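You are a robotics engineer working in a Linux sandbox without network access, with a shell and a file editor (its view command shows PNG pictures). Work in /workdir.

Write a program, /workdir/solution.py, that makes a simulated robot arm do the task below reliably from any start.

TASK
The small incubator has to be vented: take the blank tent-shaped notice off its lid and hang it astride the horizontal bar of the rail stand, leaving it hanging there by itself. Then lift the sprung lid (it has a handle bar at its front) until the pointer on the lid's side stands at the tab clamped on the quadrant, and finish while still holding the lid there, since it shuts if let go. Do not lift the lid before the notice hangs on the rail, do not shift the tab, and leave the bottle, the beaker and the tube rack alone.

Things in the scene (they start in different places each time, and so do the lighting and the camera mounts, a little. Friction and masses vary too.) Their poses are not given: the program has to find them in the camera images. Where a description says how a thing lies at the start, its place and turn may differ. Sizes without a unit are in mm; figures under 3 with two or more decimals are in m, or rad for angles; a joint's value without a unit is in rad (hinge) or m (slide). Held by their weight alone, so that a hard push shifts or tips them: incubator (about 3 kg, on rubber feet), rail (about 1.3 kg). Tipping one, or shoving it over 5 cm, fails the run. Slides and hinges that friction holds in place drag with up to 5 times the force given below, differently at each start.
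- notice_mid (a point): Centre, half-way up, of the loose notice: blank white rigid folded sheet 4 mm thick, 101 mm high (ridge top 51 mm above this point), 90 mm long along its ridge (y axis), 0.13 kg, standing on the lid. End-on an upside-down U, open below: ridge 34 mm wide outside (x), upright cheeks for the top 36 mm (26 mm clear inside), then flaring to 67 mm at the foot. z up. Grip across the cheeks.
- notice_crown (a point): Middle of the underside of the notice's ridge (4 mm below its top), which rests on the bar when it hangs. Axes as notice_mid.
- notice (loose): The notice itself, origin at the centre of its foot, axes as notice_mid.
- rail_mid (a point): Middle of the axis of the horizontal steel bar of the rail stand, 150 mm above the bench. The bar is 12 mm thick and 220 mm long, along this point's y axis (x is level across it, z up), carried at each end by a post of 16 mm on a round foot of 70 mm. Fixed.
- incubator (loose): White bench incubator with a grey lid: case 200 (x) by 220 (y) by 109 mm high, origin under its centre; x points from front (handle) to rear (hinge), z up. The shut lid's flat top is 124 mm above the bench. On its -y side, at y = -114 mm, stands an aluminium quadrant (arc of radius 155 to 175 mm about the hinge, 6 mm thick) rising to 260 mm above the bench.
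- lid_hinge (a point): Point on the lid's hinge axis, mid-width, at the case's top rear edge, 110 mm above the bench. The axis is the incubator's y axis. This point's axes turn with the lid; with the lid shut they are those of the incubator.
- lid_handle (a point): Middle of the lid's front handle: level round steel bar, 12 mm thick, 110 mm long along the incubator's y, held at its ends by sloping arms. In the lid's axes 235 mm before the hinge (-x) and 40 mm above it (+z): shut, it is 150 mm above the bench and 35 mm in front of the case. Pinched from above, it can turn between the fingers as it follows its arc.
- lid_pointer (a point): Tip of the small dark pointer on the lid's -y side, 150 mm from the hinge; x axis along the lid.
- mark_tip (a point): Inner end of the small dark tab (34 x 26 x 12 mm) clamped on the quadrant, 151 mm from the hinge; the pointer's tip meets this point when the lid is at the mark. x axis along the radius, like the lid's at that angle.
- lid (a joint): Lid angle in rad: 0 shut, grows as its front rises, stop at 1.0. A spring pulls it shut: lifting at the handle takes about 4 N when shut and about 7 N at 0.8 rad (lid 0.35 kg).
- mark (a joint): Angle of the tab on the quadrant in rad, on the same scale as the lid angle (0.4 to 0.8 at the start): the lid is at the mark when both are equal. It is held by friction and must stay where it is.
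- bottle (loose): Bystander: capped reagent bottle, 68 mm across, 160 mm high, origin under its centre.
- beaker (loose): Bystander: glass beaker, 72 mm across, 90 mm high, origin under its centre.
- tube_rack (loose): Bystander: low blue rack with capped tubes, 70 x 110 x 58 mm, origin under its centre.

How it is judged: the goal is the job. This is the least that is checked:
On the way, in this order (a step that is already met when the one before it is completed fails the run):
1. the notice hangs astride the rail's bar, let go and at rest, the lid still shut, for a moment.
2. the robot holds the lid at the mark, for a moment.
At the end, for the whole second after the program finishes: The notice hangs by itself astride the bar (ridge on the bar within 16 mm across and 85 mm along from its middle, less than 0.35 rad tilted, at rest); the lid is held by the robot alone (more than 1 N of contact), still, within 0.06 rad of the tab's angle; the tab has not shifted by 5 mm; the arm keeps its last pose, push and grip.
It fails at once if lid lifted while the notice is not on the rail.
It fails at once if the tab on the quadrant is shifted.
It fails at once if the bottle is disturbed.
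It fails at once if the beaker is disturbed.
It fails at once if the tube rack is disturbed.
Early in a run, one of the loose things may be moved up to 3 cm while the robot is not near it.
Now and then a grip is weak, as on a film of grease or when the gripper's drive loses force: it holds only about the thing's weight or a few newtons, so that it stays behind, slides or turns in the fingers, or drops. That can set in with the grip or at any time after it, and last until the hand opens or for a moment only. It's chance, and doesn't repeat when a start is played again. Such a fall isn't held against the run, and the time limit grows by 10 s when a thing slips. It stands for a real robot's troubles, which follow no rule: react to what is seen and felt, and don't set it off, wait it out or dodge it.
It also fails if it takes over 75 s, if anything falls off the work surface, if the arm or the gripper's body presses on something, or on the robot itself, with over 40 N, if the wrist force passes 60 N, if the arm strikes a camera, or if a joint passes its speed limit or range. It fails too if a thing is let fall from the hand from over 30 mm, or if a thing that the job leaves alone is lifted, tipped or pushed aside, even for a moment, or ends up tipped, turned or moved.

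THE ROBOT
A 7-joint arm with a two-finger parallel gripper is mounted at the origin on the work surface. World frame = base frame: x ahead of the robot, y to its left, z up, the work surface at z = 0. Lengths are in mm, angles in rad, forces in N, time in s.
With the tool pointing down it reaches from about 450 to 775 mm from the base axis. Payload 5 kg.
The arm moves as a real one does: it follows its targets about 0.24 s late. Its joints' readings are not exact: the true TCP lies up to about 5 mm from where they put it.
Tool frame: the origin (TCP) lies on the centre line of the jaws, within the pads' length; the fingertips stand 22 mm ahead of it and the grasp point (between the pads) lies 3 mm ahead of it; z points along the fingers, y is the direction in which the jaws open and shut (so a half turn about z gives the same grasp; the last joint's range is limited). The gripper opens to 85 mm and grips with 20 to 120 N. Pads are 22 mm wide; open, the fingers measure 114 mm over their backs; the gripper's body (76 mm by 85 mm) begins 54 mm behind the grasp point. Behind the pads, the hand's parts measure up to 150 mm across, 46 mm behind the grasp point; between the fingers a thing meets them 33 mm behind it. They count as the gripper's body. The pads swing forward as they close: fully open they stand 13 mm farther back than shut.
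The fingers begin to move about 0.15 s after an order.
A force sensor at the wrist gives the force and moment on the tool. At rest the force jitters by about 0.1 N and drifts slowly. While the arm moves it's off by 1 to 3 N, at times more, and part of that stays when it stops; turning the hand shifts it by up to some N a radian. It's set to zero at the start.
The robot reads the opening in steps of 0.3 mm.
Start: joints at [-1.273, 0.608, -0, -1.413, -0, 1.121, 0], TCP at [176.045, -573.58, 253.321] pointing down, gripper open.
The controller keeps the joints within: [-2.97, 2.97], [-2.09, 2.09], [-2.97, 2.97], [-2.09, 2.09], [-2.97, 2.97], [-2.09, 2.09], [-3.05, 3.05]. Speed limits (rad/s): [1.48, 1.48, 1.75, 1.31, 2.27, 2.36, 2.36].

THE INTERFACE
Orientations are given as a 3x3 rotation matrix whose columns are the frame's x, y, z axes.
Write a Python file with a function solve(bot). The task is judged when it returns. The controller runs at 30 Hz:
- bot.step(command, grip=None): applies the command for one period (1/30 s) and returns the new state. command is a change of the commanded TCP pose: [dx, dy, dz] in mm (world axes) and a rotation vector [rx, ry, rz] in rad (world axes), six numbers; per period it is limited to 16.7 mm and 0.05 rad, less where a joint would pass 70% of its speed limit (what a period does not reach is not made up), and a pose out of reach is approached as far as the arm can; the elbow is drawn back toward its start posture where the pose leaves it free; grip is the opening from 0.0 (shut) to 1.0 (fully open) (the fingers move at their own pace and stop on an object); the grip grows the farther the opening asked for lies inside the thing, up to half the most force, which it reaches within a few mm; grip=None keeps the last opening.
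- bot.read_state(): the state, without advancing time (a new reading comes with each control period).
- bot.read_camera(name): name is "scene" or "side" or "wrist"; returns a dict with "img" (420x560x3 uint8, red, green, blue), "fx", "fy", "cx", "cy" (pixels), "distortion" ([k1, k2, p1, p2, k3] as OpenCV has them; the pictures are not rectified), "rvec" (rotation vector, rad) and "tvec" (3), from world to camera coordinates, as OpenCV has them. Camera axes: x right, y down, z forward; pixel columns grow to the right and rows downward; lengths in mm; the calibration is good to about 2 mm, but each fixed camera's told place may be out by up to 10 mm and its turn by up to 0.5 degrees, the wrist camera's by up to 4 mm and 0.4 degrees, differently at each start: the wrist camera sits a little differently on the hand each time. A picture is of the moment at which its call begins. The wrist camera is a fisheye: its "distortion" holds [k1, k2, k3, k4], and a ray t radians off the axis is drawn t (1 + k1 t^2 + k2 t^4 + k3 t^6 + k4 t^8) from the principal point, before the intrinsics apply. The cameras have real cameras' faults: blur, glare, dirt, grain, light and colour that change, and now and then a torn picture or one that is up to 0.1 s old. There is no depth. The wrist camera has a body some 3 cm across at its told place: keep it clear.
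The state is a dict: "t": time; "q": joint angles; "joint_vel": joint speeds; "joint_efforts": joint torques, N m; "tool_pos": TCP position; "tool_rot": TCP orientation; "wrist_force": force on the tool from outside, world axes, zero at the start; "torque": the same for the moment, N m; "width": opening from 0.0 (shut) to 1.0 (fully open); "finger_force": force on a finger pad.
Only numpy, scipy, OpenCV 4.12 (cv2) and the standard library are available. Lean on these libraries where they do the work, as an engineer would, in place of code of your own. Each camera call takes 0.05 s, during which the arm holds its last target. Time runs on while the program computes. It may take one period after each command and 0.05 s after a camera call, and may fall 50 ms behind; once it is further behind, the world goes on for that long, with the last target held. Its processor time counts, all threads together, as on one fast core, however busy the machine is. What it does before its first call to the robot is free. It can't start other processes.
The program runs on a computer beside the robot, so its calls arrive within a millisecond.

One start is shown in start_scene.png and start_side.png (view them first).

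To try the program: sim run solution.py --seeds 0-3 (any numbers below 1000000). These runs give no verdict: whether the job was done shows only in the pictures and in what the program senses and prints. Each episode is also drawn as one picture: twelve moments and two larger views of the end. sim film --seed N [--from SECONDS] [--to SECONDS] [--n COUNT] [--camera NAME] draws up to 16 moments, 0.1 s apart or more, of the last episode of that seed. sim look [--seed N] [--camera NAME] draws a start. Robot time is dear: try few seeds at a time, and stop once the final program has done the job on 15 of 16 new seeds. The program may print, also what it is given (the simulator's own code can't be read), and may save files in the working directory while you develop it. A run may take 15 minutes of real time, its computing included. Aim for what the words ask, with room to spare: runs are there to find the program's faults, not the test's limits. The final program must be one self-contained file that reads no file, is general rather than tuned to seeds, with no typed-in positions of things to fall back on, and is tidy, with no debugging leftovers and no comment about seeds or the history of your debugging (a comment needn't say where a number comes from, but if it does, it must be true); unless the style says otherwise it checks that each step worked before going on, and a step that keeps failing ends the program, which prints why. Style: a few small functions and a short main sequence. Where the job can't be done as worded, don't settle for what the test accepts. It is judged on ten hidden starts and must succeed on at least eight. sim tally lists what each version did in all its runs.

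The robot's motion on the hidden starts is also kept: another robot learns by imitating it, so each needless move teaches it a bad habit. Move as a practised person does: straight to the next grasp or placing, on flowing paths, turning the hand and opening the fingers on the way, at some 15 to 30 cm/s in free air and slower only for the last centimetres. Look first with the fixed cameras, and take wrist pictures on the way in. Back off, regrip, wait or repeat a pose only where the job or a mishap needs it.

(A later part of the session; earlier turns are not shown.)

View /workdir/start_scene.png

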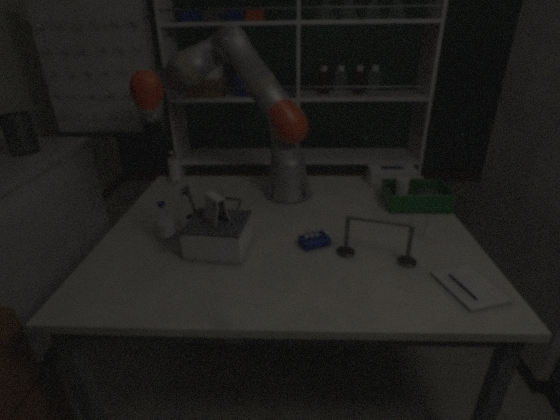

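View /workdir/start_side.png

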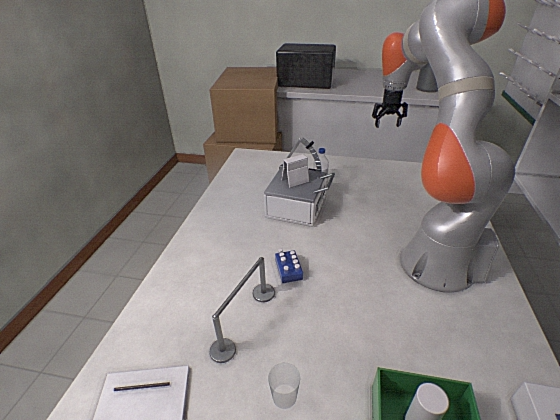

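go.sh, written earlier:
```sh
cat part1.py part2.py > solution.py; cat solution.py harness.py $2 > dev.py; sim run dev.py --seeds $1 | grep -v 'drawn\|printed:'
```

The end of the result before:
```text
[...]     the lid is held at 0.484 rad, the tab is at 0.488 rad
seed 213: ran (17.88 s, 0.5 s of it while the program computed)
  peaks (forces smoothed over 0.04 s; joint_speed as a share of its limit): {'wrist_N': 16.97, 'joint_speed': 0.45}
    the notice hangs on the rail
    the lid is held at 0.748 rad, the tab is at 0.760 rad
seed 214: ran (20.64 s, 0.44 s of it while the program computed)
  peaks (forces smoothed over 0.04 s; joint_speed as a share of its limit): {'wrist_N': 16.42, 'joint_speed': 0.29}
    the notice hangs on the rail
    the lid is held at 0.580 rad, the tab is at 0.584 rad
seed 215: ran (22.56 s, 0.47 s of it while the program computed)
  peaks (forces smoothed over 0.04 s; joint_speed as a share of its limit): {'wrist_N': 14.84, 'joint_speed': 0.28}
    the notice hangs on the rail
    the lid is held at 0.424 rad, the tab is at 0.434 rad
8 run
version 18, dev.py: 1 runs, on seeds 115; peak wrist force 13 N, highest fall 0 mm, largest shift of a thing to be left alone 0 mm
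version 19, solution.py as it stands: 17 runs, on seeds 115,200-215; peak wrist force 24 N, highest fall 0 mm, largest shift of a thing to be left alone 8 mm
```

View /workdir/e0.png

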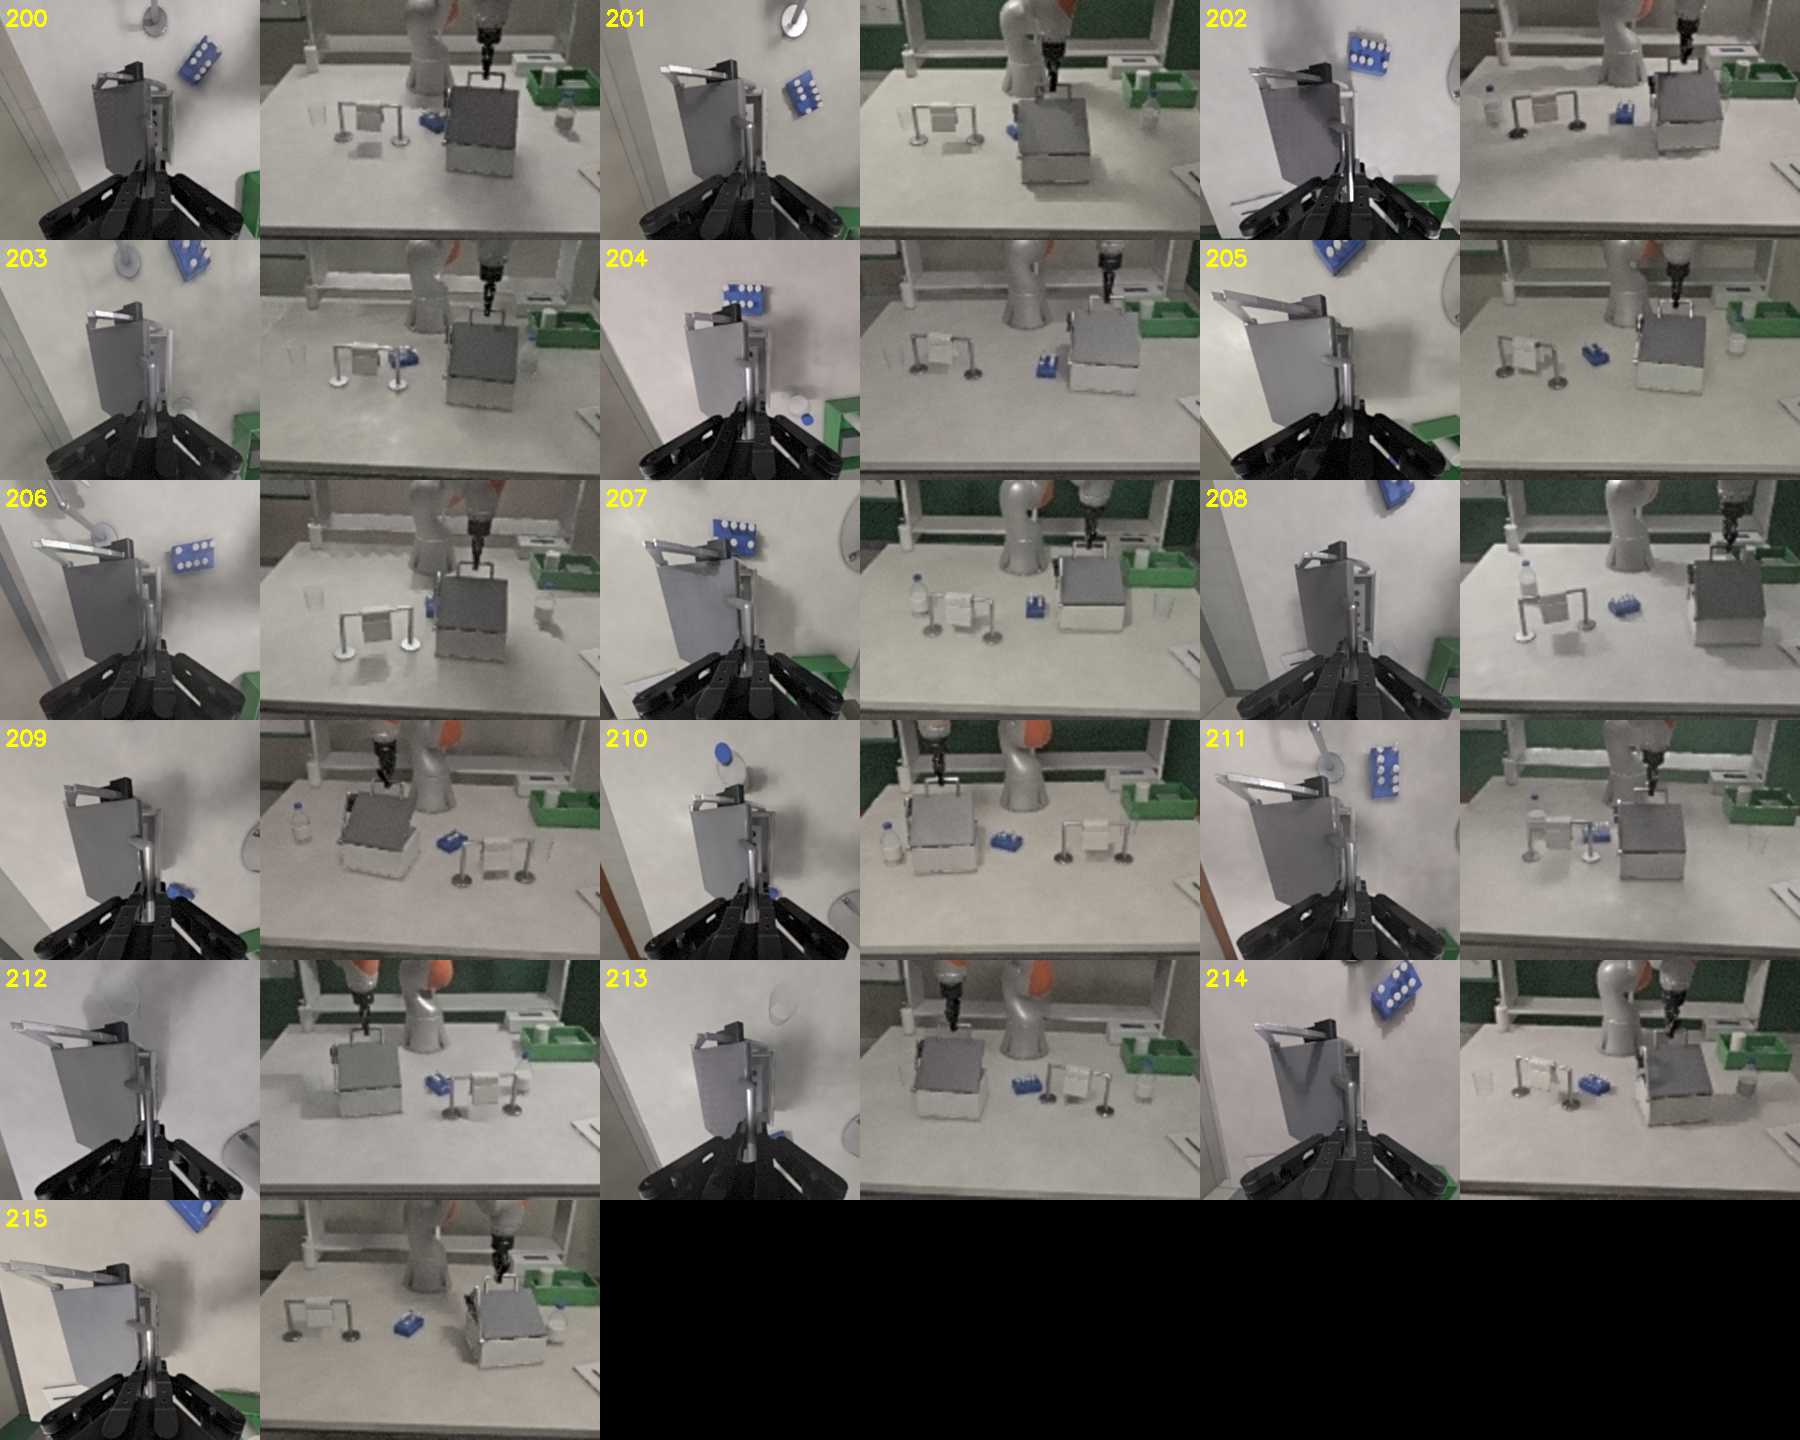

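```bash
cd /workdir; sim film --seed 208 --from 17 --to 24.5 --n 16 --camera side; sim film --seed 212 --from 4 --to 10 --n 16 --camera wrist
```

View /workdir/pics/part_3_208.png

View /workdir/pics/part_4_212.png

```text
picture: /workdir/pics/part_3_208.png
picture: /workdir/pics/part_4_212.png
```

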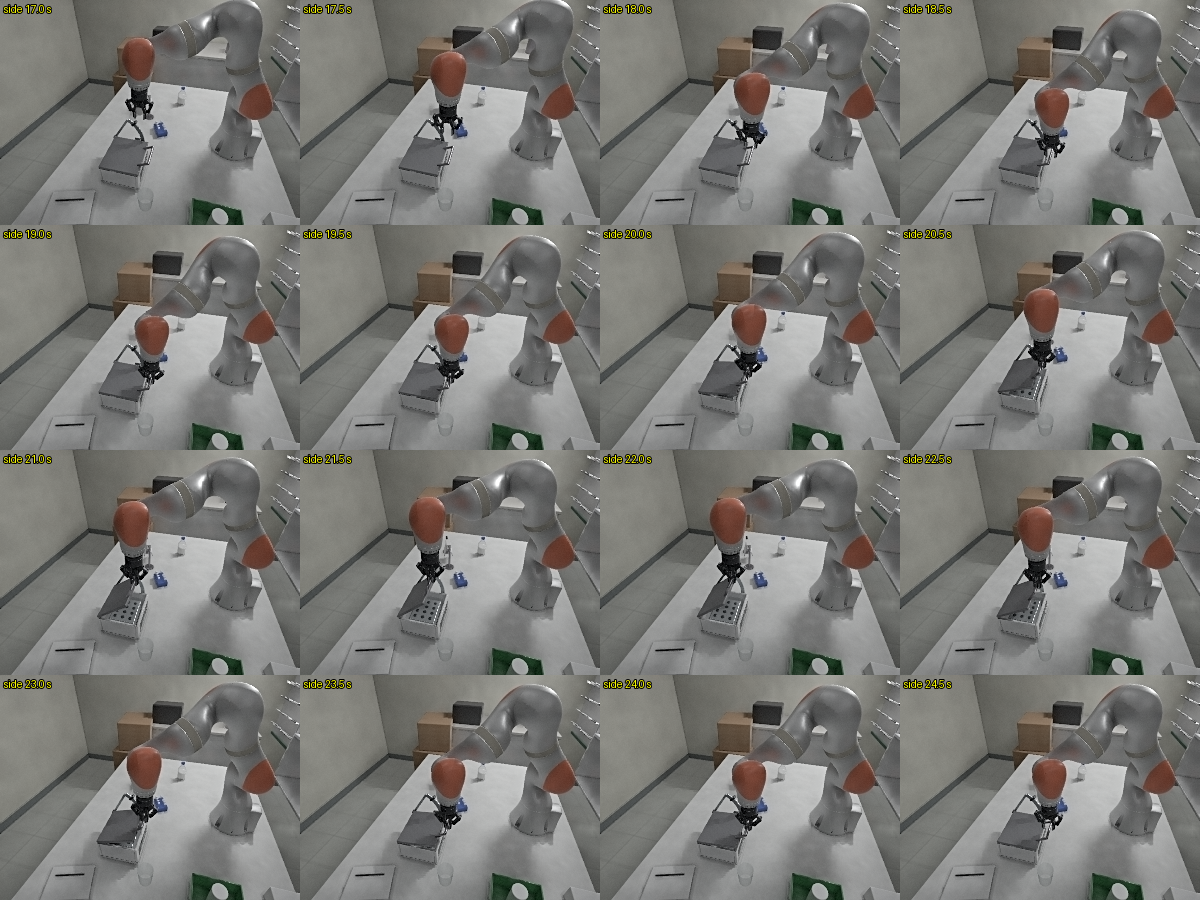

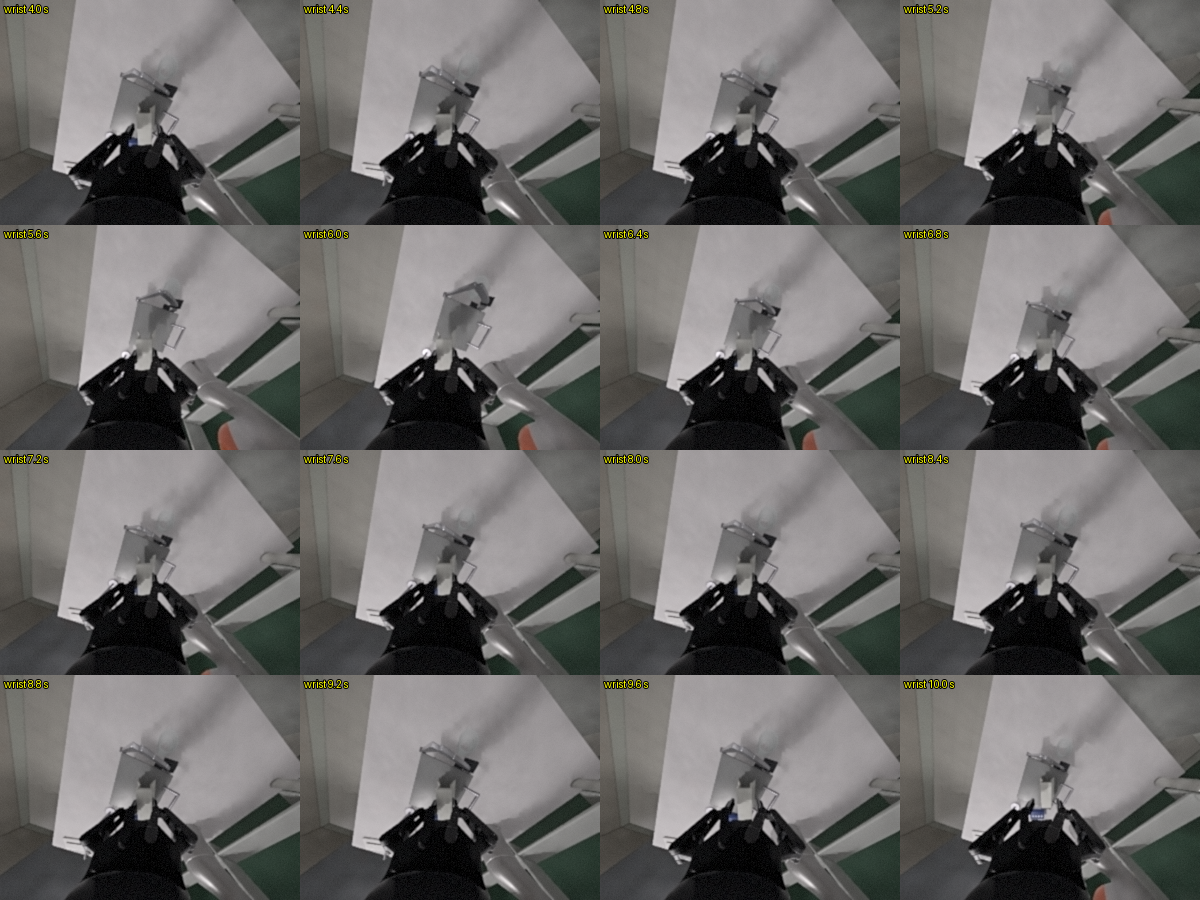

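```bash
cd /workdir && cat part2.py && cat go.sh harness.py && sim tally | tail -20
```

```bash
cd /workdir && cat part1.py show.py
```

```text


class Thing:
    """A thing's pose, kept as the median of its last three sightings by the wrist camera.

    A sighting needs the score `least` over the part that shows, taken to be at least the share `shown`.
    """

    def __init__(self, model, T, wide, close, least, shown=0.75):
        self.model, self.wide, self.close, self.least, self.shown = model, wide, close, least, shown
        self.expect(T)

    def expect(self, T):
        self.expected, self.pose, self.sightings = T, T, []

    def track(self, view, frame=np.eye(4)):
        """Look widely about the expected pose and closely about the last; poses are in `frame`."""
        score, T = best_of([fit([view], self.model, frame @ self.expected, self.wide, 2, 200),
                            fit([view], self.model, frame @ self.pose, self.close, 1, 100)])
        if score < self.least * max(view.share(self.model, T), self.shown):
            return False
        self.pose = T = inv(frame) @ T
        self.sightings.append(T)
        if len(self.sightings) >= 3:
            self.pose = T @ poses(np.median([[offset(T, S)] for S in self.sightings[-3:]], 0))[0]
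        return True


# ---------------------------------------------------------------- the robot

PERIOD = 1 / 30
OPENING = 85
FINGERS = 22        # from the TCP to the fingertips
WRIST = 277         # from the wrist joint to the TCP


def elbow_angle(T):
    """Bend of the elbow at tool pose T (upper arm 420, forearm 400, shoulder 360 high)."""
    reach = norm(T[:3, 3] - WRIST * T[:3, 2] - 360 * Z)
    return np.arccos(np.clip((reach ** 2 - 420 ** 2 - 400 ** 2) / (2 * 420 * 400), -1, 1))


def capped(v, most):
    return v * min(1, most / (norm(v) + 1e-9))


class Robot:
    def __init__(self, bot):
        self.bot, self.state = bot, bot.read_state()
        self.target = self.hand
        self.velocity, self.spin = np.zeros(3), np.zeros(3)
        self.grip, self.last_look = 1.0, -1.0
        self.mount_error, self.unloaded = np.zeros(3), np.zeros(3)

    @property
    def hand(self):
        T = pose(self.state["tool_pos"])
        T[:3, :3] = self.state["tool_rot"]
        return T

    @property
    def gap(self):
        return self.state["width"] * OPENING

    @property
    def force(self):
        return np.array(self.state["wrist_force"])

    def step(self, move=np.zeros(3), turn=np.zeros(3)):
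        self.state = self.bot.step(np.r_[move, turn], self.grip)
        self.target = self.moved(move, turn)
        self.velocity, self.spin = move / PERIOD, turn / PERIOD

    def moved(self, move, turn):
        T = pose(self.target[:3, 3] + move, turn)
        T[:3, :3] = T[:3, :3] @ self.target[:3, :3]
        return T

    def hold(self, seconds):
        for _ in range(round(seconds / PERIOD)):
            self.step()

    def steer(self, goal, speed=270, plumb=1):
        """One period towards a pose, swinging about the base. Returns how far off it was.

        Climbs come early; `plumb` above 1 lines the hand up early in a descent.
        """
        x, y, z = self.target[:3, 3]
        radius = np.hypot(x, y)
        out = np.array([x, y, 0]) / radius
        swing = np.arctan2(goal[1, 3], goal[0, 3]) - np.arctan2(y, x)
        level, rise = (norm(goal[:2, 3]) - radius) * out + radius * swing * np.cross(Z, out), goal[2, 3] - z
        turn = Rotation.from_matrix(goal[:3, :3] @ self.target[:3, :3].T).as_rotvec()
        way, angle = norm(level + rise * Z), norm(turn)
        time_left = max(way / speed, np.sqrt(way / 1000), angle / 1.1, np.sqrt(angle / 5), 2 * PERIOD)
        heading = (capped(level, 60) if rise > 0 else plumb * level) + rise * Z
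        velocity, spin = heading / (norm(heading) + 1e-9) * way / time_left, capped(1.3 * turn / time_left, 1.15)
        move = (self.velocity + capped(velocity - self.velocity, 1000 * PERIOD)) * PERIOD
        turn = (self.spin + capped(spin - self.spin, 6 * PERIOD)) * PERIOD
        bend = abs(elbow_angle(self.moved(move, turn)) - elbow_angle(self.target))
        share = min(1, 0.75 * PERIOD / (bend + 1e-9))       # keeps the elbow within its speed
        self.step(share * move, share * turn)
        return max(way - norm(move), 250 * angle)

    def glide(self, goal, speed=270, within=0.5, watch=None, plumb=1):
        """Head for goal() and return True, still moving, when `within` it; False once watch() is true."""
        deadline = self.state["t"] + 12
        while not (watch and watch()):
            if self.steer(goal(), speed, plumb) < within:
                return True
            if self.state["t"] > deadline:
                raise Failure("a move does not come to its end")
        return False

    def halt(self):
        """Stop where the hand is now, taking back what it has yet to catch up on."""
        self.step(capped(self.hand[:3, 3] - self.target[:3, 3], 4))
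        self.velocity = np.zeros(3)
        here = self.target.copy()
        here[:3, 3] = self.hand[:3, 3]
        self.glide(lambda: here, within=1)

    def rise(self, height, watch=None):
        """Go straight up, and return still moving near that height."""
        above = at_height(self.target, max(height + 15, self.target[2, 3]))
        return self.glide(lambda: above, 220, 35, watch)

    def set_gap(self, gap):
        self.grip = gap / OPENING

    def close(self, meanwhile=None):
        """Close the fingers until they stop; returns their gap."""
        self.hold(0.1)
        self.set_gap(0)
        self.step()
        self.unloaded, start, gaps = self.force, self.state["t"], []
        if meanwhile:
            meanwhile()
        while self.state["t"] < start + 0.3 or len(gaps) < 3 or gaps[-3] - gaps[-1] > 0.4:
            self.step()
            gaps.append(self.gap)
        return self.gap

    def calibrate_camera(self):
        """Find how the wrist camera sits on the hand from where it sees the open fingers."""
        hand, view = self.hand, View([self.bot.read_camera("wrist")])
        score, T = fit([view], pad_edges, hand, (2.2, 2.2, 2.2, 0, 0, 0), 1)
        if score > 0.4:
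            self.mount_error = offset(hand, T)[:3]

    def look(self):
        """A wrist view, with the hand blanked out."""
        self.last_look, hand, half = self.state["t"], self.hand, self.gap / 2
        view = View([self.bot.read_camera("wrist")])
        view.shift(hand[:3, :3] @ self.mount_error)
        tip = 21 - 13 * (self.gap / OPENING) ** 2
        for s in (-1, 1):
            view.hide(hand, [(x, s * y, z) for x in (-13, 13) for y in (half - 1, half + 12) for z in (tip, tip - 40)])
            view.hide(hand, [(x, s * y, z) for x in (-20, 20) for y, z in (
                (half, tip - 38), (half + 25, tip - 38), (75, -55), (60, -85), (0, -85), (0, -45))])
        view.hide(hand, [(x, y, z) for x in (-17, 17) for y in (-35, 35) for z in (-30, -85)])
        return view

    def glance(self, every=0.25):
        """A wrist view if the last one is old enough, else None."""
        return self.look() if self.state["t"] - self.last_look >= every else None

    def fixed_views(self):
        return [View([self.bot.read_camera("scene") for _ in range(3)], smooth=1.0),
                View([self.bot.read_camera("side") for _ in range(2)])]


def from_above(T):
    """The hand pointing down at T, its jaws along T's x axis and its camera on T's -y side."""
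    return T @ pose(turn=np.pi * unit(X - Y))


def at_height(T, z):
    return pose((z - T[2, 3]) * Z) @ T


def handy_way_round(T, hand):
    """T, or T turned by half about its z axis: the one that the wrist, within its range, reaches sooner."""
    def cost(S):
        x_axis = from_above(S)[:3, 0]
        from_outward = np.arccos(np.clip(x_axis[:2] @ unit(S[:2, 3]) / norm(x_axis[:2]), -1, 1))
        return -x_axis @ hand[:3, 0] + 10 * (from_outward > 2.75)
    return min(T, T @ pose(turn=np.pi * Z), key=cost)


def distance(A, B):
    """Between two poses, seen from above."""
    return norm(A[:2, 3] - B[:2, 3])


def come_down_on(robot, thing, goal, height, watch, within=0.5):
    """Travel at height() and come down on goal(), while watch() keeps the thing in sight.

    False if the thing is not seen, if watch() turns true or if the hand bumps into something.
    """
    def above():
        return at_height(goal(), height())

    if not robot.glide(above, within=30, watch=watch):
        return False
    deadline = robot.state["t"] + 2
    while len(thing.sightings) < 2:
        if robot.state["t"] > deadline or watch():
            return False
        robot.steer(above())
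    rest = robot.force

    def bumped():
        return norm(robot.force - rest) > 9

    if (robot.glide(goal, 170, 28, lambda: bumped() or watch(), plumb=4)
            and robot.glide(goal, 90, within, bumped, plumb=4)):
        return True
    robot.halt()
    return False


# ---------------------------------------------------------------- the scene

def found(match, name):
    if match[0] < 0.12:
        raise Failure(f"the {name} is not to be seen")
    return match[1]


class Scene:
    """What the fixed cameras show at the start, kept up to date by the wrist camera."""

    def __init__(self, robot):
        views = robot.fixed_views()
        xs, ys, on_lid = np.arange(420, 780, 5), np.arange(-460, 460, 5), np.arange(-78, 79, 6)
        box = found(search(views, case_edges, xs[::3], ys[::3], 0, np.arange(-0.6, 0.61, 0.15)), "incubator")
        box, self.view_errors = align(views, box)
        rail = found(search(views, rail_edges, xs[::2], ys[::2], 0, np.arange(-0.75, 0.76, 0.125), level=1,
                            allowed=lambda x, y: norm(box[:2, 3] - (x, y)) > 220), "rail")
        notice = found(search(views, notice_edges, on_lid, on_lid, LID_TOP + FOOT, HALF_TURN, box, level=1), "notice")
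        self.incubator = Thing(incubator_edges, box, (16, 16, 2.5, 0, 0, 0.06), (3, 3, 1.5, 0, 0, 0.015), 0.26)
        self.notice = Thing(notice_edges, notice, (17, 17, 2.5, 0, 0, 0.12), (3, 3, 1.5, 0, 0, 0.04), 0.3)
        self.rail = Thing(rail_edges, rail, (16, 18, 0, 0, 0, 0.04), (2, 2, 0, 0, 0, 0.012), 0.24, shown=0.3)
        self.marks = []
        self.read_mark(views[1], box)

    def fixed_views(self, robot):
        views = robot.fixed_views()
        for view, error in zip(views, self.view_errors):
            view.shift(error)
        return views

    def refresh_rail(self, robot):
        """See whether the rail has been moved: the notice in the hand hides most of it from the wrist."""
        score, T = fit(self.fixed_views(robot), rail_edges, self.rail.pose, self.rail.wide)
        if score > 0.2:
            self.rail.expect(T)

    def read_mark(self, view, incubator):
        """Add the tab's angle to the readings, if it shows well."""
        angles = np.arange(0.34, 0.86, 0.004)
        Ts = incubator @ pose(HINGE) @ poses(np.outer(angles, [0, 0, 0, 0, 1, 0]))
        rough = view.score(view.edges(tab_edges, Ts[len(Ts) // 2]), Ts, 1).argmax()
        scores = view.score(view.edges(tab_edges, Ts[rough]), Ts, 0)
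        if scores.max() > 0.4:
            self.marks.append(angles[scores.argmax()])

    @property
    def mark(self):
        if not self.marks:
            raise Failure("the tab is not to be seen")
        return np.median(self.marks[-5:])

    def track_incubator(self, view):
        if self.incubator.track(view):
            self.read_mark(view, self.incubator.sightings[-1])

    def skyline(self, a, b, radius):
        """Height of the tallest thing that a body of this radius passes over between poses a and b."""
        ya, yb = ((inv(self.incubator.pose) @ T)[1, 3] for T in (a, b))
        return QUADRANT_TOP if min(ya, yb) - radius < -108 and max(ya, yb) + radius > -132 else BAR_TOP

    def hung_pose(self):
        return self.rail.pose @ pose((BAR_TOP - CROWN) * Z)


# ---------------------------------------------------------------- the notice

GRASP = from_above(np.eye(4))       # the hand in the notice's axes
HOVER = 14                          # the arm is stiff: from this far above, the notice is set down slowly
NOTICE_HULL = [(s * x, y, z) for x, z in ((36, -FOOT), (19, RIDGE + 2)) for s in (-1, 1) for y in (-48, 48)]


def grasp_notice(robot, scene):
    notice = scene.notice
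    notice.expect(handy_way_round(notice.pose, robot.target))
    height = max(scene.skyline(robot.target, notice.pose, 75), notice.pose[2, 3] + RIDGE + 25) + FINGERS + 28

    def grasp():
        return notice.pose @ GRASP

    def watch():
        if distance(robot.hand, notice.pose) < 260 and (view := robot.glance()):
            notice.track(view)
            scene.track_incubator(view)

    robot.set_gap(58)
    if not come_down_on(robot, notice, grasp, lambda: height, watch):
        return False
    return abs(robot.close(meanwhile=lambda: scene.refresh_rail(robot)) - 34) < 4


class Load(Thing):
    """The notice in the hand, with its pose in the tool's axes."""

    def __init__(self, robot, rail):
        super().__init__(notice_edges, inv(GRASP), (0.5, 3, 10, 0.13, 0, 0), (0.5, 2, 2, 0.03, 0, 0), 0.22)
        self.track(robot.look(), robot.hand)
        self.robot, self.rail, self.sightings = robot, rail, [self.pose] * 2
        self.seated = offset(self.expected, self.pose) * (0, 1, 1, 0, 0, 0)

    @property
    def slide(self):
        """How it has moved since it was gripped, leaving out what is within the noise of the sightings."""
        moved = offset(self.expected, self.pose) - self.seated
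        return np.where(abs(moved) > (0, 5, 7, 0.07, 0, 0), moved, 0)

    def slipping(self):
        return self.slide[2] < -9 or abs(self.slide[3]) > 0.15 or self.robot.state["finger_force"] < 12

    def lost(self):
        """Keep the notice and the rail in sight, and tell whether the fingers have closed on nothing."""
        if view := self.robot.glance():
            hand = self.robot.hand
            self.track(view, hand)
            if distance(hand, self.rail.pose) < 250:
                view.hide(hand @ self.pose, NOTICE_HULL)
                self.rail.track(view)
        return self.robot.gap < 25

    def hand_for(self, T, above):
        """The hand's pose that holds the notice that much above pose T."""
        return pose(above * Z) @ T @ inv(self.expected @ poses(self.slide[None])[0])

    def height_over(self, obstacle):
        return obstacle + 32 + FOOT - min(self.slide[2], 0)


def carry_notice(robot, scene):
    """Set the gripped notice astride the bar. If it slips early on or the way fails, stand it back."""
    rail, load, stand = scene.rail, Load(robot, scene.rail), robot.target @ inv(GRASP)
    floor = LID_TOP if stand[2, 3] - FOOT > LID_TOP / 2 else 0
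    rail.expect(at_height(rail.pose, stand[2, 3] - FOOT - floor))     # on the bench as the arm reckons it

    def height(goal=rail.pose):
        return load.height_over(scene.skyline(robot.target, goal, 62))

    def amiss():
        early = 2 * distance(robot.target, stand) < distance(robot.target, rail.pose)
        return load.lost() or (early and load.slipping())

    if (robot.rise(height(), amiss)
            and come_down_on(robot, rail, lambda: load.hand_for(scene.hung_pose(), HOVER), height, amiss, 1.5)
            and touch_down(robot)):
        return
    if robot.gap > 25:
        print("standing the notice back for a new grip")
        cruise = height(stand) if distance(robot.target, stand) > 20 else robot.target[2, 3]
        if (robot.rise(cruise - 15, load.lost)
                and come_down_on(robot, load, lambda: load.hand_for(stand, 45), lambda: cruise, load.lost)
                and robot.glide(lambda: load.hand_for(stand, HOVER), 40, 3, load.lost)):
            touch_down(robot)


def touch_down(robot):
    """Creep down from HOVER above its place until the load is felt to rest; False if it is not."""
    start, forces = robot.target, []

    def resting():
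        forces.append(robot.force[2])
        return forces[-1] - np.median(forces[-10:]) > 2.2 or robot.gap < 25

    for depth, speed in ((HOVER - 3, 12), (HOVER + 13, 8)):
        if not robot.glide(lambda: pose(-depth * Z) @ start, speed, 1, resting):
            robot.halt()
            return True
    return False


def notice_hangs(robot, scene):
    for _ in range(3):
        score, T = fit([robot.look()], notice_edges, scene.hung_pose(), (2, 8, 1.5, 0, 0.07, 0.01))
        if score > 0.18 and abs(offset(scene.hung_pose(), T)[4]) < 0.2:
            return True
    return False


def find_notice(robot, scene):
    """Find the notice after a mishap: where it stood, or upright and within the hand's reach nearby."""
    box, rail = scene.incubator.pose, scene.rail.pose

    def free(x, y):
        place = box @ (x, y, 0, 1)
        across, along = (inv(rail) @ place)[:2]
        return (abs(x + 20) > 170 or abs(y) > 165) and (abs(across) > 85 or abs(along) > 190) and norm(place[:2]) > 440

    view = robot.look()
    score, T = fit([view], notice_edges, scene.notice.pose, scene.notice.wide)
    if score < 0.35:
        views, (x, y) = [*scene.fixed_views(robot), view], (inv(box) @ robot.hand)[:2, 3]
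        around, on_lid = np.arange(-200, 201, 9), np.arange(-90, 91, 9)
        score, T = best_of([search(views, notice_edges, on_lid, on_lid, LID_TOP + FOOT, HALF_TURN, box),
                            search(views, notice_edges, x + around, y + around, FOOT, HALF_TURN, box, free)])
    if score < 0.24:
        raise Failure("the notice has fallen and does not stand upright where it can be gripped")
    scene.notice.expect(T)


def hang_notice(robot, scene):
    """One try. After a miss the hand is free and the notice has been found again."""
    gripped = grasp_notice(robot, scene)
    if gripped:
        carry_notice(robot, scene)
    robot.set_gap(58)
    robot.hold(0.35)
    robot.rise(min(robot.target[2, 3] + 65, 310))
    if gripped and distance(robot.hand, scene.rail.pose) < 120 and notice_hangs(robot, scene):
        print("the notice hangs on the rail")
        return True
    robot.rise(300)
    robot.hold(0.5)
    find_notice(robot, scene)
    return False


# ---------------------------------------------------------------- the lid

def handle_at(incubator, angle):
    return (incubator @ pose(HINGE, angle * Y) @ pose(HANDLE))[:3, 3]


def grasp_handle(robot, scene):
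    incubator = scene.incubator
    incubator.expect(incubator.pose)
    lean = np.clip((460 - norm(handle_at(incubator.pose, 0)[:2])) / WRIST, 0, 0.3)   # spares the elbow

    def grasp():
        return from_above(incubator.pose @ pose(HINGE + HANDLE, lean * Y) @ pose(-3 * Z))

    def height():
        return max(scene.skyline(robot.target, grasp(), 50) + FINGERS + 22, 235)

    def watch():
        if distance(robot.hand, grasp()) < 200 and (view := robot.glance()):
            scene.track_incubator(view)

    robot.set_gap(38)
    if not come_down_on(robot, incubator, grasp, height, watch):
        return False
    return abs(robot.close() - 11) < 4


def turn_lid(robot, scene, start, end):
    """Take the handle along its arc, giving way to forces across the arc; False if it slips out."""
    box = scene.incubator.pose
    steps = round((0.5 + abs(end - start) / 0.45) / PERIOD)
    angles = start + (end - start) * (1 - np.cos(np.pi * np.minimum(np.arange(steps + 10) / steps, 1))) / 2
    for a, b in zip(angles, angles[1:]):
        move = handle_at(box, b) - handle_at(box, a)
        roll = -7 * (b - a) * robot.target[:3, 2]       # the bar rolls along a pad as it turns
        across = np.array([unit(handle_at(box, a) - (box @ pose(HINGE))[:3, 3]), box[:3, 1]])
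        push = across @ (robot.force - robot.unloaded)
        give = 0.4 * PERIOD * (push - np.clip(push, -1, 1)) @ across
        robot.step(move + roll + give)
        if robot.gap < 5:
            return False
    return True


def read_lid(robot, scene, about):
    """The held lid's angle and how far its bar is ahead of the TCP. Reads the tab again, too.

    The bar is on the hand's centre line, so each angle puts the hinge in another place. The angle
    is the one that the picture bears out or, failing that, the one that leaves the hinge where it was.
    """
    view, hand, box = robot.look(), robot.hand, scene.incubator.pose
    angles = about + np.arange(-0.13, 0.06, 0.003)
    bars = np.array([handle_at(box, angle) for angle in angles])
    depths = (bars[:, 2] - hand[2, 3]) / hand[2, 2]
    shifts = (hand[:3, 3] + np.outer(depths, hand[:3, 2]) - bars) @ box[:3, 0]
    lids = np.array([box @ pose(HINGE + shift * X, angle * Y) for shift, angle in zip(shifts, angles)])
    scores = view.score(view.edges(lid_edges, lids[len(lids) // 2]), lids, 0)
    best = scores.argmax() if scores.max() > 0.14 else abs(shifts).argmin()
    scene.read_mark(view, box @ pose(shifts[best] * X))
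    return angles[best], depths[best]


def open_lid(robot, scene):
    """One try. After a miss the hand is open and the lid shut."""
    angle, held = 0, grasp_handle(robot, scene)
    for _ in range(3):
        held = held and turn_lid(robot, scene, angle, scene.mark)
        if not held:
            break
        angle, depth = read_lid(robot, scene, scene.mark)
        if depth > 14 or robot.state["finger_force"] < 12:      # the bar is slipping out
            break
        if abs(scene.mark - angle) < 0.025:
            print(f"the lid is held at {angle:.3f} rad, the tab is at {scene.mark:.3f} rad")
            return True
    if held:
        print("lowering the lid for a new grip")
        turn_lid(robot, scene, angle, 0.02)
    robot.set_gap(38)
    robot.hold(0.35)
    return False


# ---------------------------------------------------------------- the job

def insist(step, name, robot, scene):
    for _ in range(4):
        if step(robot, scene):
            return
        print(f"{name} did not work at {robot.state['t']:.1f} s")
    raise Failure(f"{name} keeps failing")


def solve(bot):
    robot = Robot(bot)
    try:
        robot.calibrate_camera()
        scene = Scene(robot)
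        insist(hang_notice, "hanging the notice", robot, scene)
        insist(open_lid, "holding the lid at the mark", robot, scene)
    except Failure as why:
        print("stopped:", why)
cat part1.py part2.py > solution.py; cat solution.py harness.py $2 > dev.py; sim run dev.py --seeds $1 | grep -v 'drawn\|printed:'

import pickle as _pk, os as _os
_solve=solve
class _Bot:
    def __init__(s,b): s.b=b; s.log=[]; s.pics=[]; s.st=None
    def read_state(s): s.st=s.b.read_state(); return s.st
    def step(s,c,grip=None):
        s.st=s.b.step(c,grip); s.log.append((s.st,np.array(c),grip)); return s.st
    def read_camera(s,n):
        c=s.b.read_camera(n); s.pics.append((n,s.st,c)); return c
_fits=[]; _fit=fit; _B=None
def fit(views,model,T,*a,**k):
    r=_fit(views,model,T,*a,**k); _fits.append((len(_B.pics)-1,model.__name__,r[0],r[1],views[0].P.copy(),views[0].eye.copy())); return r
def solve(bot):
    global _B
    np.set_printoptions(precision=2,suppress=True,linewidth=160)
    _B=b=_Bot(bot)
    try: _solve(b)
    finally:
        for _ in range(15): b.step(np.zeros(6))
        for n in ('side','wrist'): b.read_camera(n)
        for _ in range(12): b.step(np.zeros(6))
        key='%d'%(abs(b.pics[1][2]['tvec'][0]*1000)%100000)
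        print('log',key)
        _pk.dump(dict(log=b.log,pics=b.pics,fits=_fits),open('d/r%s.pkl'%key,'wb'))
_track=Thing.track
def _tr(s,v,*a):
    r=_track(s,v,*a); return r
_td=touch_down
def touch_down(robot):
    z=robot.target[2,3];t=robot.state['t'];r=_td(robot);print('touch',r,'after %.1f mm %.2f s'%(z-robot.hand[2,3],robot.state['t']-t),robot.force);return r
_nh=notice_hangs
def notice_hangs(robot,scene):
    n=len(_fits);r=_nh(robot,scene);print('hangs',r,[(round(float(f[2]),2),offset(scene.hung_pose(),f[3]).round(2).tolist()) for f in _fits[n:]]);return r
_cl=Robot.close
def _c(s,meanwhile=None):
    g=_cl(s,meanwhile);print('closed t%.1f gap %.1f'%(s.state['t'],g),s.force,'lag %.1f'%norm(offset(s.target,s.hand)[:3]),'q4,7',s.state['q'][[3,6]]);return g
Robot.close=_c
_rl=read_lid
def read_lid(robot,scene,about):
    n=len(scene.marks);a,d=_rl(robot,scene,about);print('lid t%.1f %.3f depth %.1f mark %.3f'%(robot.state['t'],a,d,scene.mark),'seen' if len(scene.marks)>n else 'unseen',np.round(scene.marks[:1]+scene.marks[-5:],3).tolist(),robot.force);return a,d
_gn=grasp_notice
def grasp_notice(robot,scene):
    N=scene.notice.pose;I=scene.incubator.pose;r=_gn(robot,scene);print('grasp',r,'moved',(scene.notice.pose-N)[:3,3].round(),(scene.incubator.pose-I)[:3,3].round(),'on lid',(inv(scene.incubator.pose)@scene.notice.pose)[:3,3].round(),len(scene.notice.sightings));return r
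_cn=carry_notice
def carry_notice(robot,scene):
    R=scene.rail.pose;r=_cn(robot,scene);print('carry','rail',offset(R,scene.rail.pose),len(scene.rail.sightings));return r
versions 1-7: 29 runs
version 8, dev.py: 1 runs, on seeds 9; peak wrist force 37 N, highest fall 138 mm, largest shift of a thing to be left alone 0 mm
version 9, dev.py: 1 runs, on seeds 12; peak wrist force 61 N, highest fall 3 mm, largest shift of a thing to be left alone 0 mm
version 10, dev.py: 1 runs, on seeds 13; peak wrist force 18 N, highest fall 0 mm, largest shift of a thing to be left alone 0 mm
version 11, probe4.py: 1 runs, on seeds 12; peak wrist force 58 N, highest fall 0 mm, largest shift of a thing to be left alone 0 mm
version 12, dev.py: 8 runs, on seeds 14-21; peak wrist force 27 N, highest fall 1 mm, largest shift of a thing to be left alone 0 mm
version 13, dev.py: 1 runs, on seeds 12; peak wrist force 14 N, highest fall 0 mm, largest shift of a thing to be left alone 0 mm
version 14, dev.py: 1 runs, on seeds 14; peak wrist force 12 N, highest fall 0 mm, largest shift of a thing to be left alone 0 mm
version 15, dev.py: 1 runs, on seeds 18; peak wrist force 22 N, highest fall 0 mm, largest shift of a thing to be left alone 0 mm
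version 16, dev.py: 1 runs, on seeds 19; peak wrist force 18 N, highest fall 150 mm, largest shift of a thing to be left alone 0 mm
version 17, solution.py: 16 runs, on seeds 100-115; peak wrist force 31 N, highest fall 0 mm, largest shift of a thing to be left alone 1 mm
version 18, dev.py: 1 runs, on seeds 115; peak wrist force 13 N, highest fall 0 mm, largest shift of a thing to be left alone 0 mm
version 19, solution.py as it stands: 17 runs, on seeds 115,200-215; peak wrist force 24 N, highest fall 0 mm, largest shift of a thing to be left alone 8 mm
```

```text
"""Vent the incubator: hang its notice on the rail, then hold its lid at the mark.

Things are found by matching edge models to the pictures: roughly with the fixed cameras, then
closely with the wrist camera on the way in. Poses are 4x4 matrices; units are mm, rad, N and s.
"""
from functools import lru_cache

import cv2
import numpy as np
from scipy.spatial.transform import Rotation

cv2.setNumThreads(0)
RANDOM = np.random.default_rng(0)
X, Y, Z = np.eye(3)
HALF_TURN = np.arange(24) * np.pi / 24
inv, norm = np.linalg.inv, np.linalg.norm

LID_TOP, QUADRANT_TOP, BAR_TOP = 124, 265, 156
FOOT, CROWN, RIDGE = 88, 9, 13          # from where the notice is gripped: down to its foot, up to the others
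HINGE = np.array([100.0, 0, 110])       # in the incubator's axes
HANDLE = np.array([-235.0, 0, 40])      # in the lid's axes


class Failure(Exception):
    """A step cannot be done."""


# ---------------------------------------------------------------- poses

def pose(position=(0, 0, 0), turn=(0, 0, 0)):
    T = np.eye(4)
    T[:3, :3], T[:3, 3] = cv2.Rodrigues(np.array(turn, float))[0], position
    return T


def poses(offsets):
    """One pose for each row of (position, rotation vector)."""
    T = np.tile(np.eye(4), (len(offsets), 1, 1))
    T[:, :3, :3], T[:, :3, 3] = Rotation.from_rotvec(offsets[:, 3:]).as_matrix(), offsets[:, :3]
    return T


def offset(A, B):
    """Position and rotation vector of pose B in the axes of pose A."""
    T = inv(A) @ B
    return np.r_[T[:3, 3], Rotation.from_matrix(T[:3, :3]).as_rotvec()]


def unit(v):
    return v / norm(v)


# ---------------------------------------------------------------- edge models
# A model gives the edges that show from `eye`, as rows of (point, tangent, sign). Sign 1: darker
# on the left of the tangent as seen from the eye; -1: darker on the right; 0: either; between: likely.

def line(a, b, sign=0, step=10):
    a, b = np.array(a, float), np.array(b, float)
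    n = max(2, int(norm(b - a) / step))
    return np.c_[np.linspace(a, b, 2 * n + 1)[1::2], np.tile([*unit(b - a), sign], (n, 1))]


def rod(a, b, radius, eye, sign=0, step=10):
    a, b = np.array(a, float), np.array(b, float)
    side = radius * unit(np.cross(b - a, eye - a))
    return np.vstack([line(a + side, b + side, sign, step), line(b - side, a - side, sign, step)])


def arc(centre, u, v, radius, angles):
    c, s = np.cos(angles)[:, None], np.sin(angles)[:, None]
    return np.c_[centre + radius * (c * u + s * v), c * v - s * u, 0 * c]


def dark_box(low, high, eye, step):
    corners = np.stack(np.meshgrid(*zip(low, high)), -1).reshape(-1, 3).astype(float)
    ahead = unit(corners.mean(0) - eye)
    right = unit(np.cross(ahead, Y + X / 7))
    rays = (corners - eye) @ np.c_[right, np.cross(ahead, right), ahead]
    hull = cv2.convexHull(np.float32(rays[:, :2] / rays[:, 2:]), returnPoints=False).ravel()
    return np.vstack([line(corners[i], corners[j], 1, step) for i, j in zip(hull, np.roll(hull, 1))])


def lid_edges(eye):
    """The lid and its pointer, in the lid's axes."""
    return np.vstack([dark_box((-198, -107.5, 1), (-2, 107.5, 14), eye, 10),
                      line((-117, -129, 9), (-117, -110, 9), 1, 4), line((-146, -129, 8), (-117, -129, 8), 1, 6)])


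def incubator_edges(eye):
    """The shut lid, its handle and the quadrant."""
    bar, centre = HINGE + HANDLE, HINGE - 114 * Y
    strut = np.array([-np.cos(1.05), 0, np.sin(1.05)])
    return np.vstack([lid_edges(eye - HINGE) + np.r_[HINGE, 0, 0, 0, 0],
                      rod(bar - 50 * Y, bar + 50 * Y, 6, eye, 0.7, 8),
                      *[rod(bar + y * Y, (-96, y, 131), 5.5, eye, 0.7) for y in (-55, 55)],
                      rod(centre + 30 * strut, centre + 150 * strut, 6, eye, step=20),
                      *[arc(centre, -X, Z, r, np.linspace(0.2, 1, 8)) for r in (155, 175)]])


def case_edges(eye):
    """The incubator with the sides of its case, for a view from afar."""
    feet = np.array([(-100, -110, 2), (100, -110, 2), (100, 110, 2), (-100, 110, 2)])
    sides = [(a, b) for a, b in zip(feet, np.roll(feet, -1, 0)) if np.cross(b - a, Z) @ (eye - a) > 0]
    return np.vstack([incubator_edges(eye), *[line(a, b, step=16) for a, b in sides],
                      *[line(p, p + 100 * Z, step=20) for side in sides for p in side]])


def tab_edges(eye):
    """The tab, in the axes that the lid has at the mark: like the pointer, it is centred 6.5 mm above the hinge."""
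    return dark_box((-184.5, -132, 1), (-153, -108.5, 12), eye, 3)


def rail_edges(eye):
    """The rail stand, from the bench under the middle of its bar."""
    edges = [rod((0, -105, 150), (0, 105, 150), 6, eye, 0.3)]
    for y in (-110, 110):
        edges += [rod((0, y, 20), (0, y, 140), 8, eye, step=20),
                  arc(np.array([0, y, 6]), X, Y, 35, np.arange(14) * np.pi / 7)]
    return np.vstack(edges)


def notice_edges(eye):
    """The notice, from the place of the grip between its cheeks."""
    half = np.array([(33.5, 0, -FOOT), (17, 0, RIDGE - 36), (17, 0, RIDGE)])
    profile = np.vstack([half * (-1, 1, 1), half[::-1]])
    faces = list(zip(profile, profile[1:]))
    shows = [np.cross(b - a, Y) @ (eye - a) > 0 for a, b in faces]
    edges = [line(p - 45 * Y, p + 45 * Y, step=8) for i, p in enumerate(profile) if any(shows[max(i - 1, 0):i + 1])]
    for (a, b), shown in zip(faces, shows):
        for end in (-45 * Y, 45 * Y):
            facing = (eye - end) @ end > 0
            if shown or facing:
                edges.append(line(a + end, b + end, step=6 if a[2] != b[2] else 3))
            if facing and a[2] != b[2]:
                inward = -4 * np.sign(a[0]) * X
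                edges.append(line(a + end + inward, b + end + inward, step=6))
    edges = np.vstack(edges)
    rays = eye - edges[:, :3]
    at_ridge = edges[:, :3] + rays * (RIDGE - edges[:, 2:3]) / np.maximum(rays[:, 2:], 1e-6)
    return edges[(abs(at_ridge[:, :2]) > (16.9, 44.9)).any(1)]      # without those that the ridge hides


def pad_edges(eye):
    """The pads of the fully open hand, in the tool's axes."""
    return np.vstack([edge for s, y in ((-1, -42.5), (1, 42.5)) for edge in (
        line((10, y, 6), (-10, y, 6), s, 2), line((-11, y, 5), (-11, y, -15), s, 2),
        line((11, y, 4), (11, y, -24), 0, 3), line((11, y + s, 6), (11, y + 6 * s, 6), 0, 1))])


# ---------------------------------------------------------------- matching

@lru_cache
def rectifier(fx, fy, cx, cy, *distortion):
    """Camera matrix of the rectified picture, and the maps that make it."""
    K = np.array([[fx, 0, cx], [0, fy, cy], [0, 0, 1]])
    if len(distortion) == 5:
        return K, cv2.initUndistortRectifyMap(K, np.array(distortion), None, K, (560, 420), cv2.CV_16SC2)
    wide = np.array([[fx, 0, 360], [0, fy, 300], [0, 0, 1]])
    return wide, cv2.fisheye.initUndistortRectifyMap(K, np.array(distortion), np.eye(3), wide, (720, 480), cv2.CV_16SC2)


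class View:
    """The mean of a camera's shots, as a pyramid of edge directions."""

    def __init__(self, shots, smooth=0.7):
        shot = shots[0]
        K, maps = rectifier(shot["fx"], shot["fy"], shot["cx"], shot["cy"], *shot["distortion"])
        to_camera = pose(shot["tvec"], shot["rvec"])
        self.P, self.eye = K @ to_camera[:3], inv(to_camera)[:, 3]
        grey = np.mean([cv2.cvtColor(s["img"], cv2.COLOR_RGB2GRAY) for s in shots], 0, dtype=np.float32)
        grey = cv2.remap(grey, *maps, cv2.INTER_LINEAR, borderMode=cv2.BORDER_REPLICATE)
        white = 1 + float(np.percentile(grey[::8, ::8], 85))
        light = cv2.GaussianBlur(cv2.log(grey / white + 0.15), (0, 0), smooth)
        gx, gy = cv2.Sobel(light, -1, 1, 0, scale=1 / 8), cv2.Sobel(light, -1, 0, 1, scale=1 / 8)
        energy = gx * gx + gy * gy
        grain = float(np.clip(4 * np.median(energy[::8, ::8]), 0.012 ** 2, 0.025 ** 2))
        strength = np.sqrt(cv2.dilate(energy, None) + grain)
        gx, gy = gx / strength, gy / strength
        self.levels = [cv2.merge([gx, gy, gx * gx - gy * gy, 2 * gx * gy])]

    def shift(self, error):
        """Correct the camera's place, given that it shows things displaced by `error`."""
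        self.P, self.eye = self.P @ pose(error), pose(-error) @ self.eye

    def pixels(self, T, points):
        h = np.c_[points, np.ones(len(points))] @ (self.P @ T).T
        return np.int32(h[:, :2] / np.maximum(h[:, 2:], 1))

    def hide(self, T, corners):
        """Ignore what lies behind the convex body with these corners, given in the axes of T."""
        cv2.fillConvexPoly(self.levels[0], cv2.convexHull(self.pixels(T, corners)), (0, 0, 0, 0))
        del self.levels[1:]

    def share(self, model, T):
        """The part of a model that is in the picture and not hidden."""
        spots = np.float32(self.pixels(T, self.edges(model, T)[:, :3]))
        return cv2.remap(self.levels[0], spots[None], None, cv2.INTER_NEAREST).any(2).mean()

    def edges(self, model, T):
        return np.float32(model((inv(T) @ self.eye)[:3]))

    def score(self, edges, Ts, level):
        """For each pose, how well the picture bears the edges out: 0 not at all, 1 fully."""
        while len(self.levels) <= level:
            self.levels.append(cv2.pyrDown(self.levels[-1]))
        P = np.float32(self.P @ Ts).transpose(1, 0, 2)
        h, d = P[..., :3] @ edges[:, :3].T + P[..., 3:], P[..., :3] @ edges[:, 3:6].T
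        u, v = h[:2] / np.maximum(h[2], 1)
        nx, ny = v * d[2] - d[1], d[0] - u * d[2]
        length = np.sqrt(nx * nx + ny * ny) + 1e-6
        nx, ny = nx / length, ny / length
        f = cv2.remap(self.levels[level], u / 2 ** level, v / 2 ** level, cv2.INTER_LINEAR)
        signed = f[..., 0] * nx + f[..., 1] * ny
        either = f[..., 2] * (nx * nx - ny * ny) + 2 * f[..., 3] * nx * ny
        agreement = edges[:, 6] * signed + (1 - abs(edges[:, 6])) * either
        return np.average(agreement, 1, length)     # a foreshortened edge counts for less


def fit(views, model, T, spread, coarsest=2, count=200):
    """(score, pose) of the best match about T, by a coarse-to-fine random search; spread is in T's axes."""
    edges = [view.edges(model, T) for view in views]
    spread = np.array(spread, float)
    finest = np.minimum(spread, (0.6, 0.6, 0.6, 0.006, 0.006, 0.006))
    draws = np.vstack([RANDOM.normal(size=(2 * count, 6)), RANDOM.uniform(-3, 3, (3 * count, 6))]) * spread
    for stage in np.arange(coarsest, -2.1, -0.5):
        draws = np.clip(draws, -3 * spread, 3 * spread)
        Ts = T @ poses(draws)
        scores = np.mean([view.score(e, Ts, max(int(stage), 0)) for view, e in zip(views, edges)], 0)
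        scores -= 0.006 * ((draws / (spread + 1e-9)) ** 2).sum(1)
        best = np.argsort(-scores)[:count // 10]
        elite = draws[best]
        steps = elite[RANDOM.integers(len(elite), size=(3, count))]
        jitter = RANDOM.normal(size=(count, 6)) * finest * 2 ** stage
        draws = np.vstack([elite, steps[0] + 0.6 * (steps[1] - steps[2]) + jitter])
    return scores[best[0]], Ts[best[0]]


def best_of(matches):
    return max(matches, key=lambda match: match[0])


def search(views, model, xs, ys, z, yaws, base=np.eye(4), allowed=None, level=2):
    """(score, pose) of a thing that stands somewhere on a grid in the axes of base."""
    places = np.array([(x, y, z) for x in xs for y in ys if allowed is None or allowed(x, y)])
    peaks = []
    for yaw in yaws:
        Ts = np.tile(pose(turn=yaw * Z), (len(places), 1, 1))
        Ts[:, :3, 3] = places
        Ts = base @ Ts
        scores = sum(view.score(view.edges(model, Ts[len(Ts) // 2]), Ts, level) for view in views)
        peaks.append((scores.max(), Ts[scores.argmax()]))
    peaks.sort(key=lambda peak: -peak[0])
    return best_of(fit(views, model, T, (6, 6, 0, 0, 0, 0.05), 1, 80) for _, T in peaks[:4])


def align(views, T):
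    """Make the fixed views agree on the incubator near T. Returns its pose and each view's error."""
    side = fit(views[1:], case_edges, T, (16, 16, 0, 0, 0, 0.08))[1]
    seen = [fit(views[:1], case_edges, side, (16, 13, 0, 0, 0, 0.01), 1)[1], side]
    tops = [S[:3, 3] + LID_TOP * Z for S in seen]
    rays = [unit(top - view.eye[:3]) for top, view in zip(tops, views)]
    across = [(np.eye(3) - np.outer(ray, ray))[:, :2] for ray in rays]
    place = np.linalg.lstsq(np.vstack(across), np.concatenate([a @ S[:2, 3] for a, S in zip(across, seen)]))[0]
    T = side.copy()
    T[:2, 3] = place
    errors = [(S - T)[:3, 3] for S in seen]
    for view, error in zip(views, errors):
        view.shift(error)
    return T, errors
import sys,pickle,importlib
from solution import *
import solution as dev
from t7 import draw,canvas
def load(k): return pickle.load(open('d/r%s.pkl'%k,'rb'))
def sheet(d,ix,out='t.png',cols=4,k=1.5,crop=(200,520,130,460)):
    T=[]
    for i in ix:
        n,s,c=d['pics'][i];v=View([c]);v.grey=v.grey**.7;im=canvas(v,k)
        best={}
        for j,m,sc,P,PP,eye in d['fits']:
            if j==i%len(d['pics']) and sc>best.get(m,(-1,))[0]: best[m]=(sc,P,PP,eye)
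        for (m,(sc,P,v.P,v.eye)),col in zip(best.items(),((0,0,255),(0,170,0),(255,0,0))): draw(v,getattr(dev,m),P,im,k,col)
        im=im[int(crop[2]*k):int(crop[3]*k),int(crop[0]*k):int(crop[1]*k)].copy()
        cv2.putText(im,f"{i} t{s['t']:.2f} "+' '.join(f"{m[:3]}{b[0]:.2f}" for m,b in best.items()),(5,15),0,.5,(0,255,255),1);T.append(im)
    T=[cv2.resize(t,T[0].shape[1::-1]) for t in T]
    while len(T)%cols:T.append(T[0]*0)
    cv2.imwrite(out,np.vstack([np.hstack(T[i:i+cols]) for i in range(0,len(T),cols)]))
def trace(d,t0,t1,n=2):
    np.set_printoptions(precision=1,suppress=True,linewidth=170)
    for s,c,g in d['log'][::n]:
        if t0<=s['t']<=t1: print(f"{s['t']:.2f}",s['tool_pos'],c[:3]*30,s['wrist_force'],f"{s['width']*85:.1f} {s['finger_force']:.0f}")
class FB:
    def __init__(s,st,c): s.st,s.c=st,c
    def read_state(s): return s.st
    def read_camera(s,n): return s.c
def replay(d,i):
    pf=d['fits'][0];s0=d['pics'][0][1];o=s0['tool_rot'].T@(pf[3][:3,3]-s0['tool_pos'])
    n,s,c=d['pics'][i];r=Robot(FB(s,c));r.mount_error=o;return r,r.look()
def fits(d,name,t0=0,t1=99,rel=False):
    np.set_printoptions(precision=2,suppress=True,linewidth=170)
    B={}
    for f in d['fits']:
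        if f[1]==name and f[2]>B.get(f[0],(0,0,-1))[2]: B[f[0]]=f
    for i,f in B.items():
        s=d['pics'][i][1];H=pose(s['tool_pos']);H[:3,:3]=s['tool_rot']
        if t0<=s['t']<=t1: print(i,f"t{s['t']:.2f} {f[2]:.2f}",offset(H@inv(GRASP),f[3]) if rel else (f[3][:3,3],round(float(np.arctan2(f[3][1,0],f[3][0,0])),3)),'hand',s['tool_pos'].round(),round(s['finger_force']))
```

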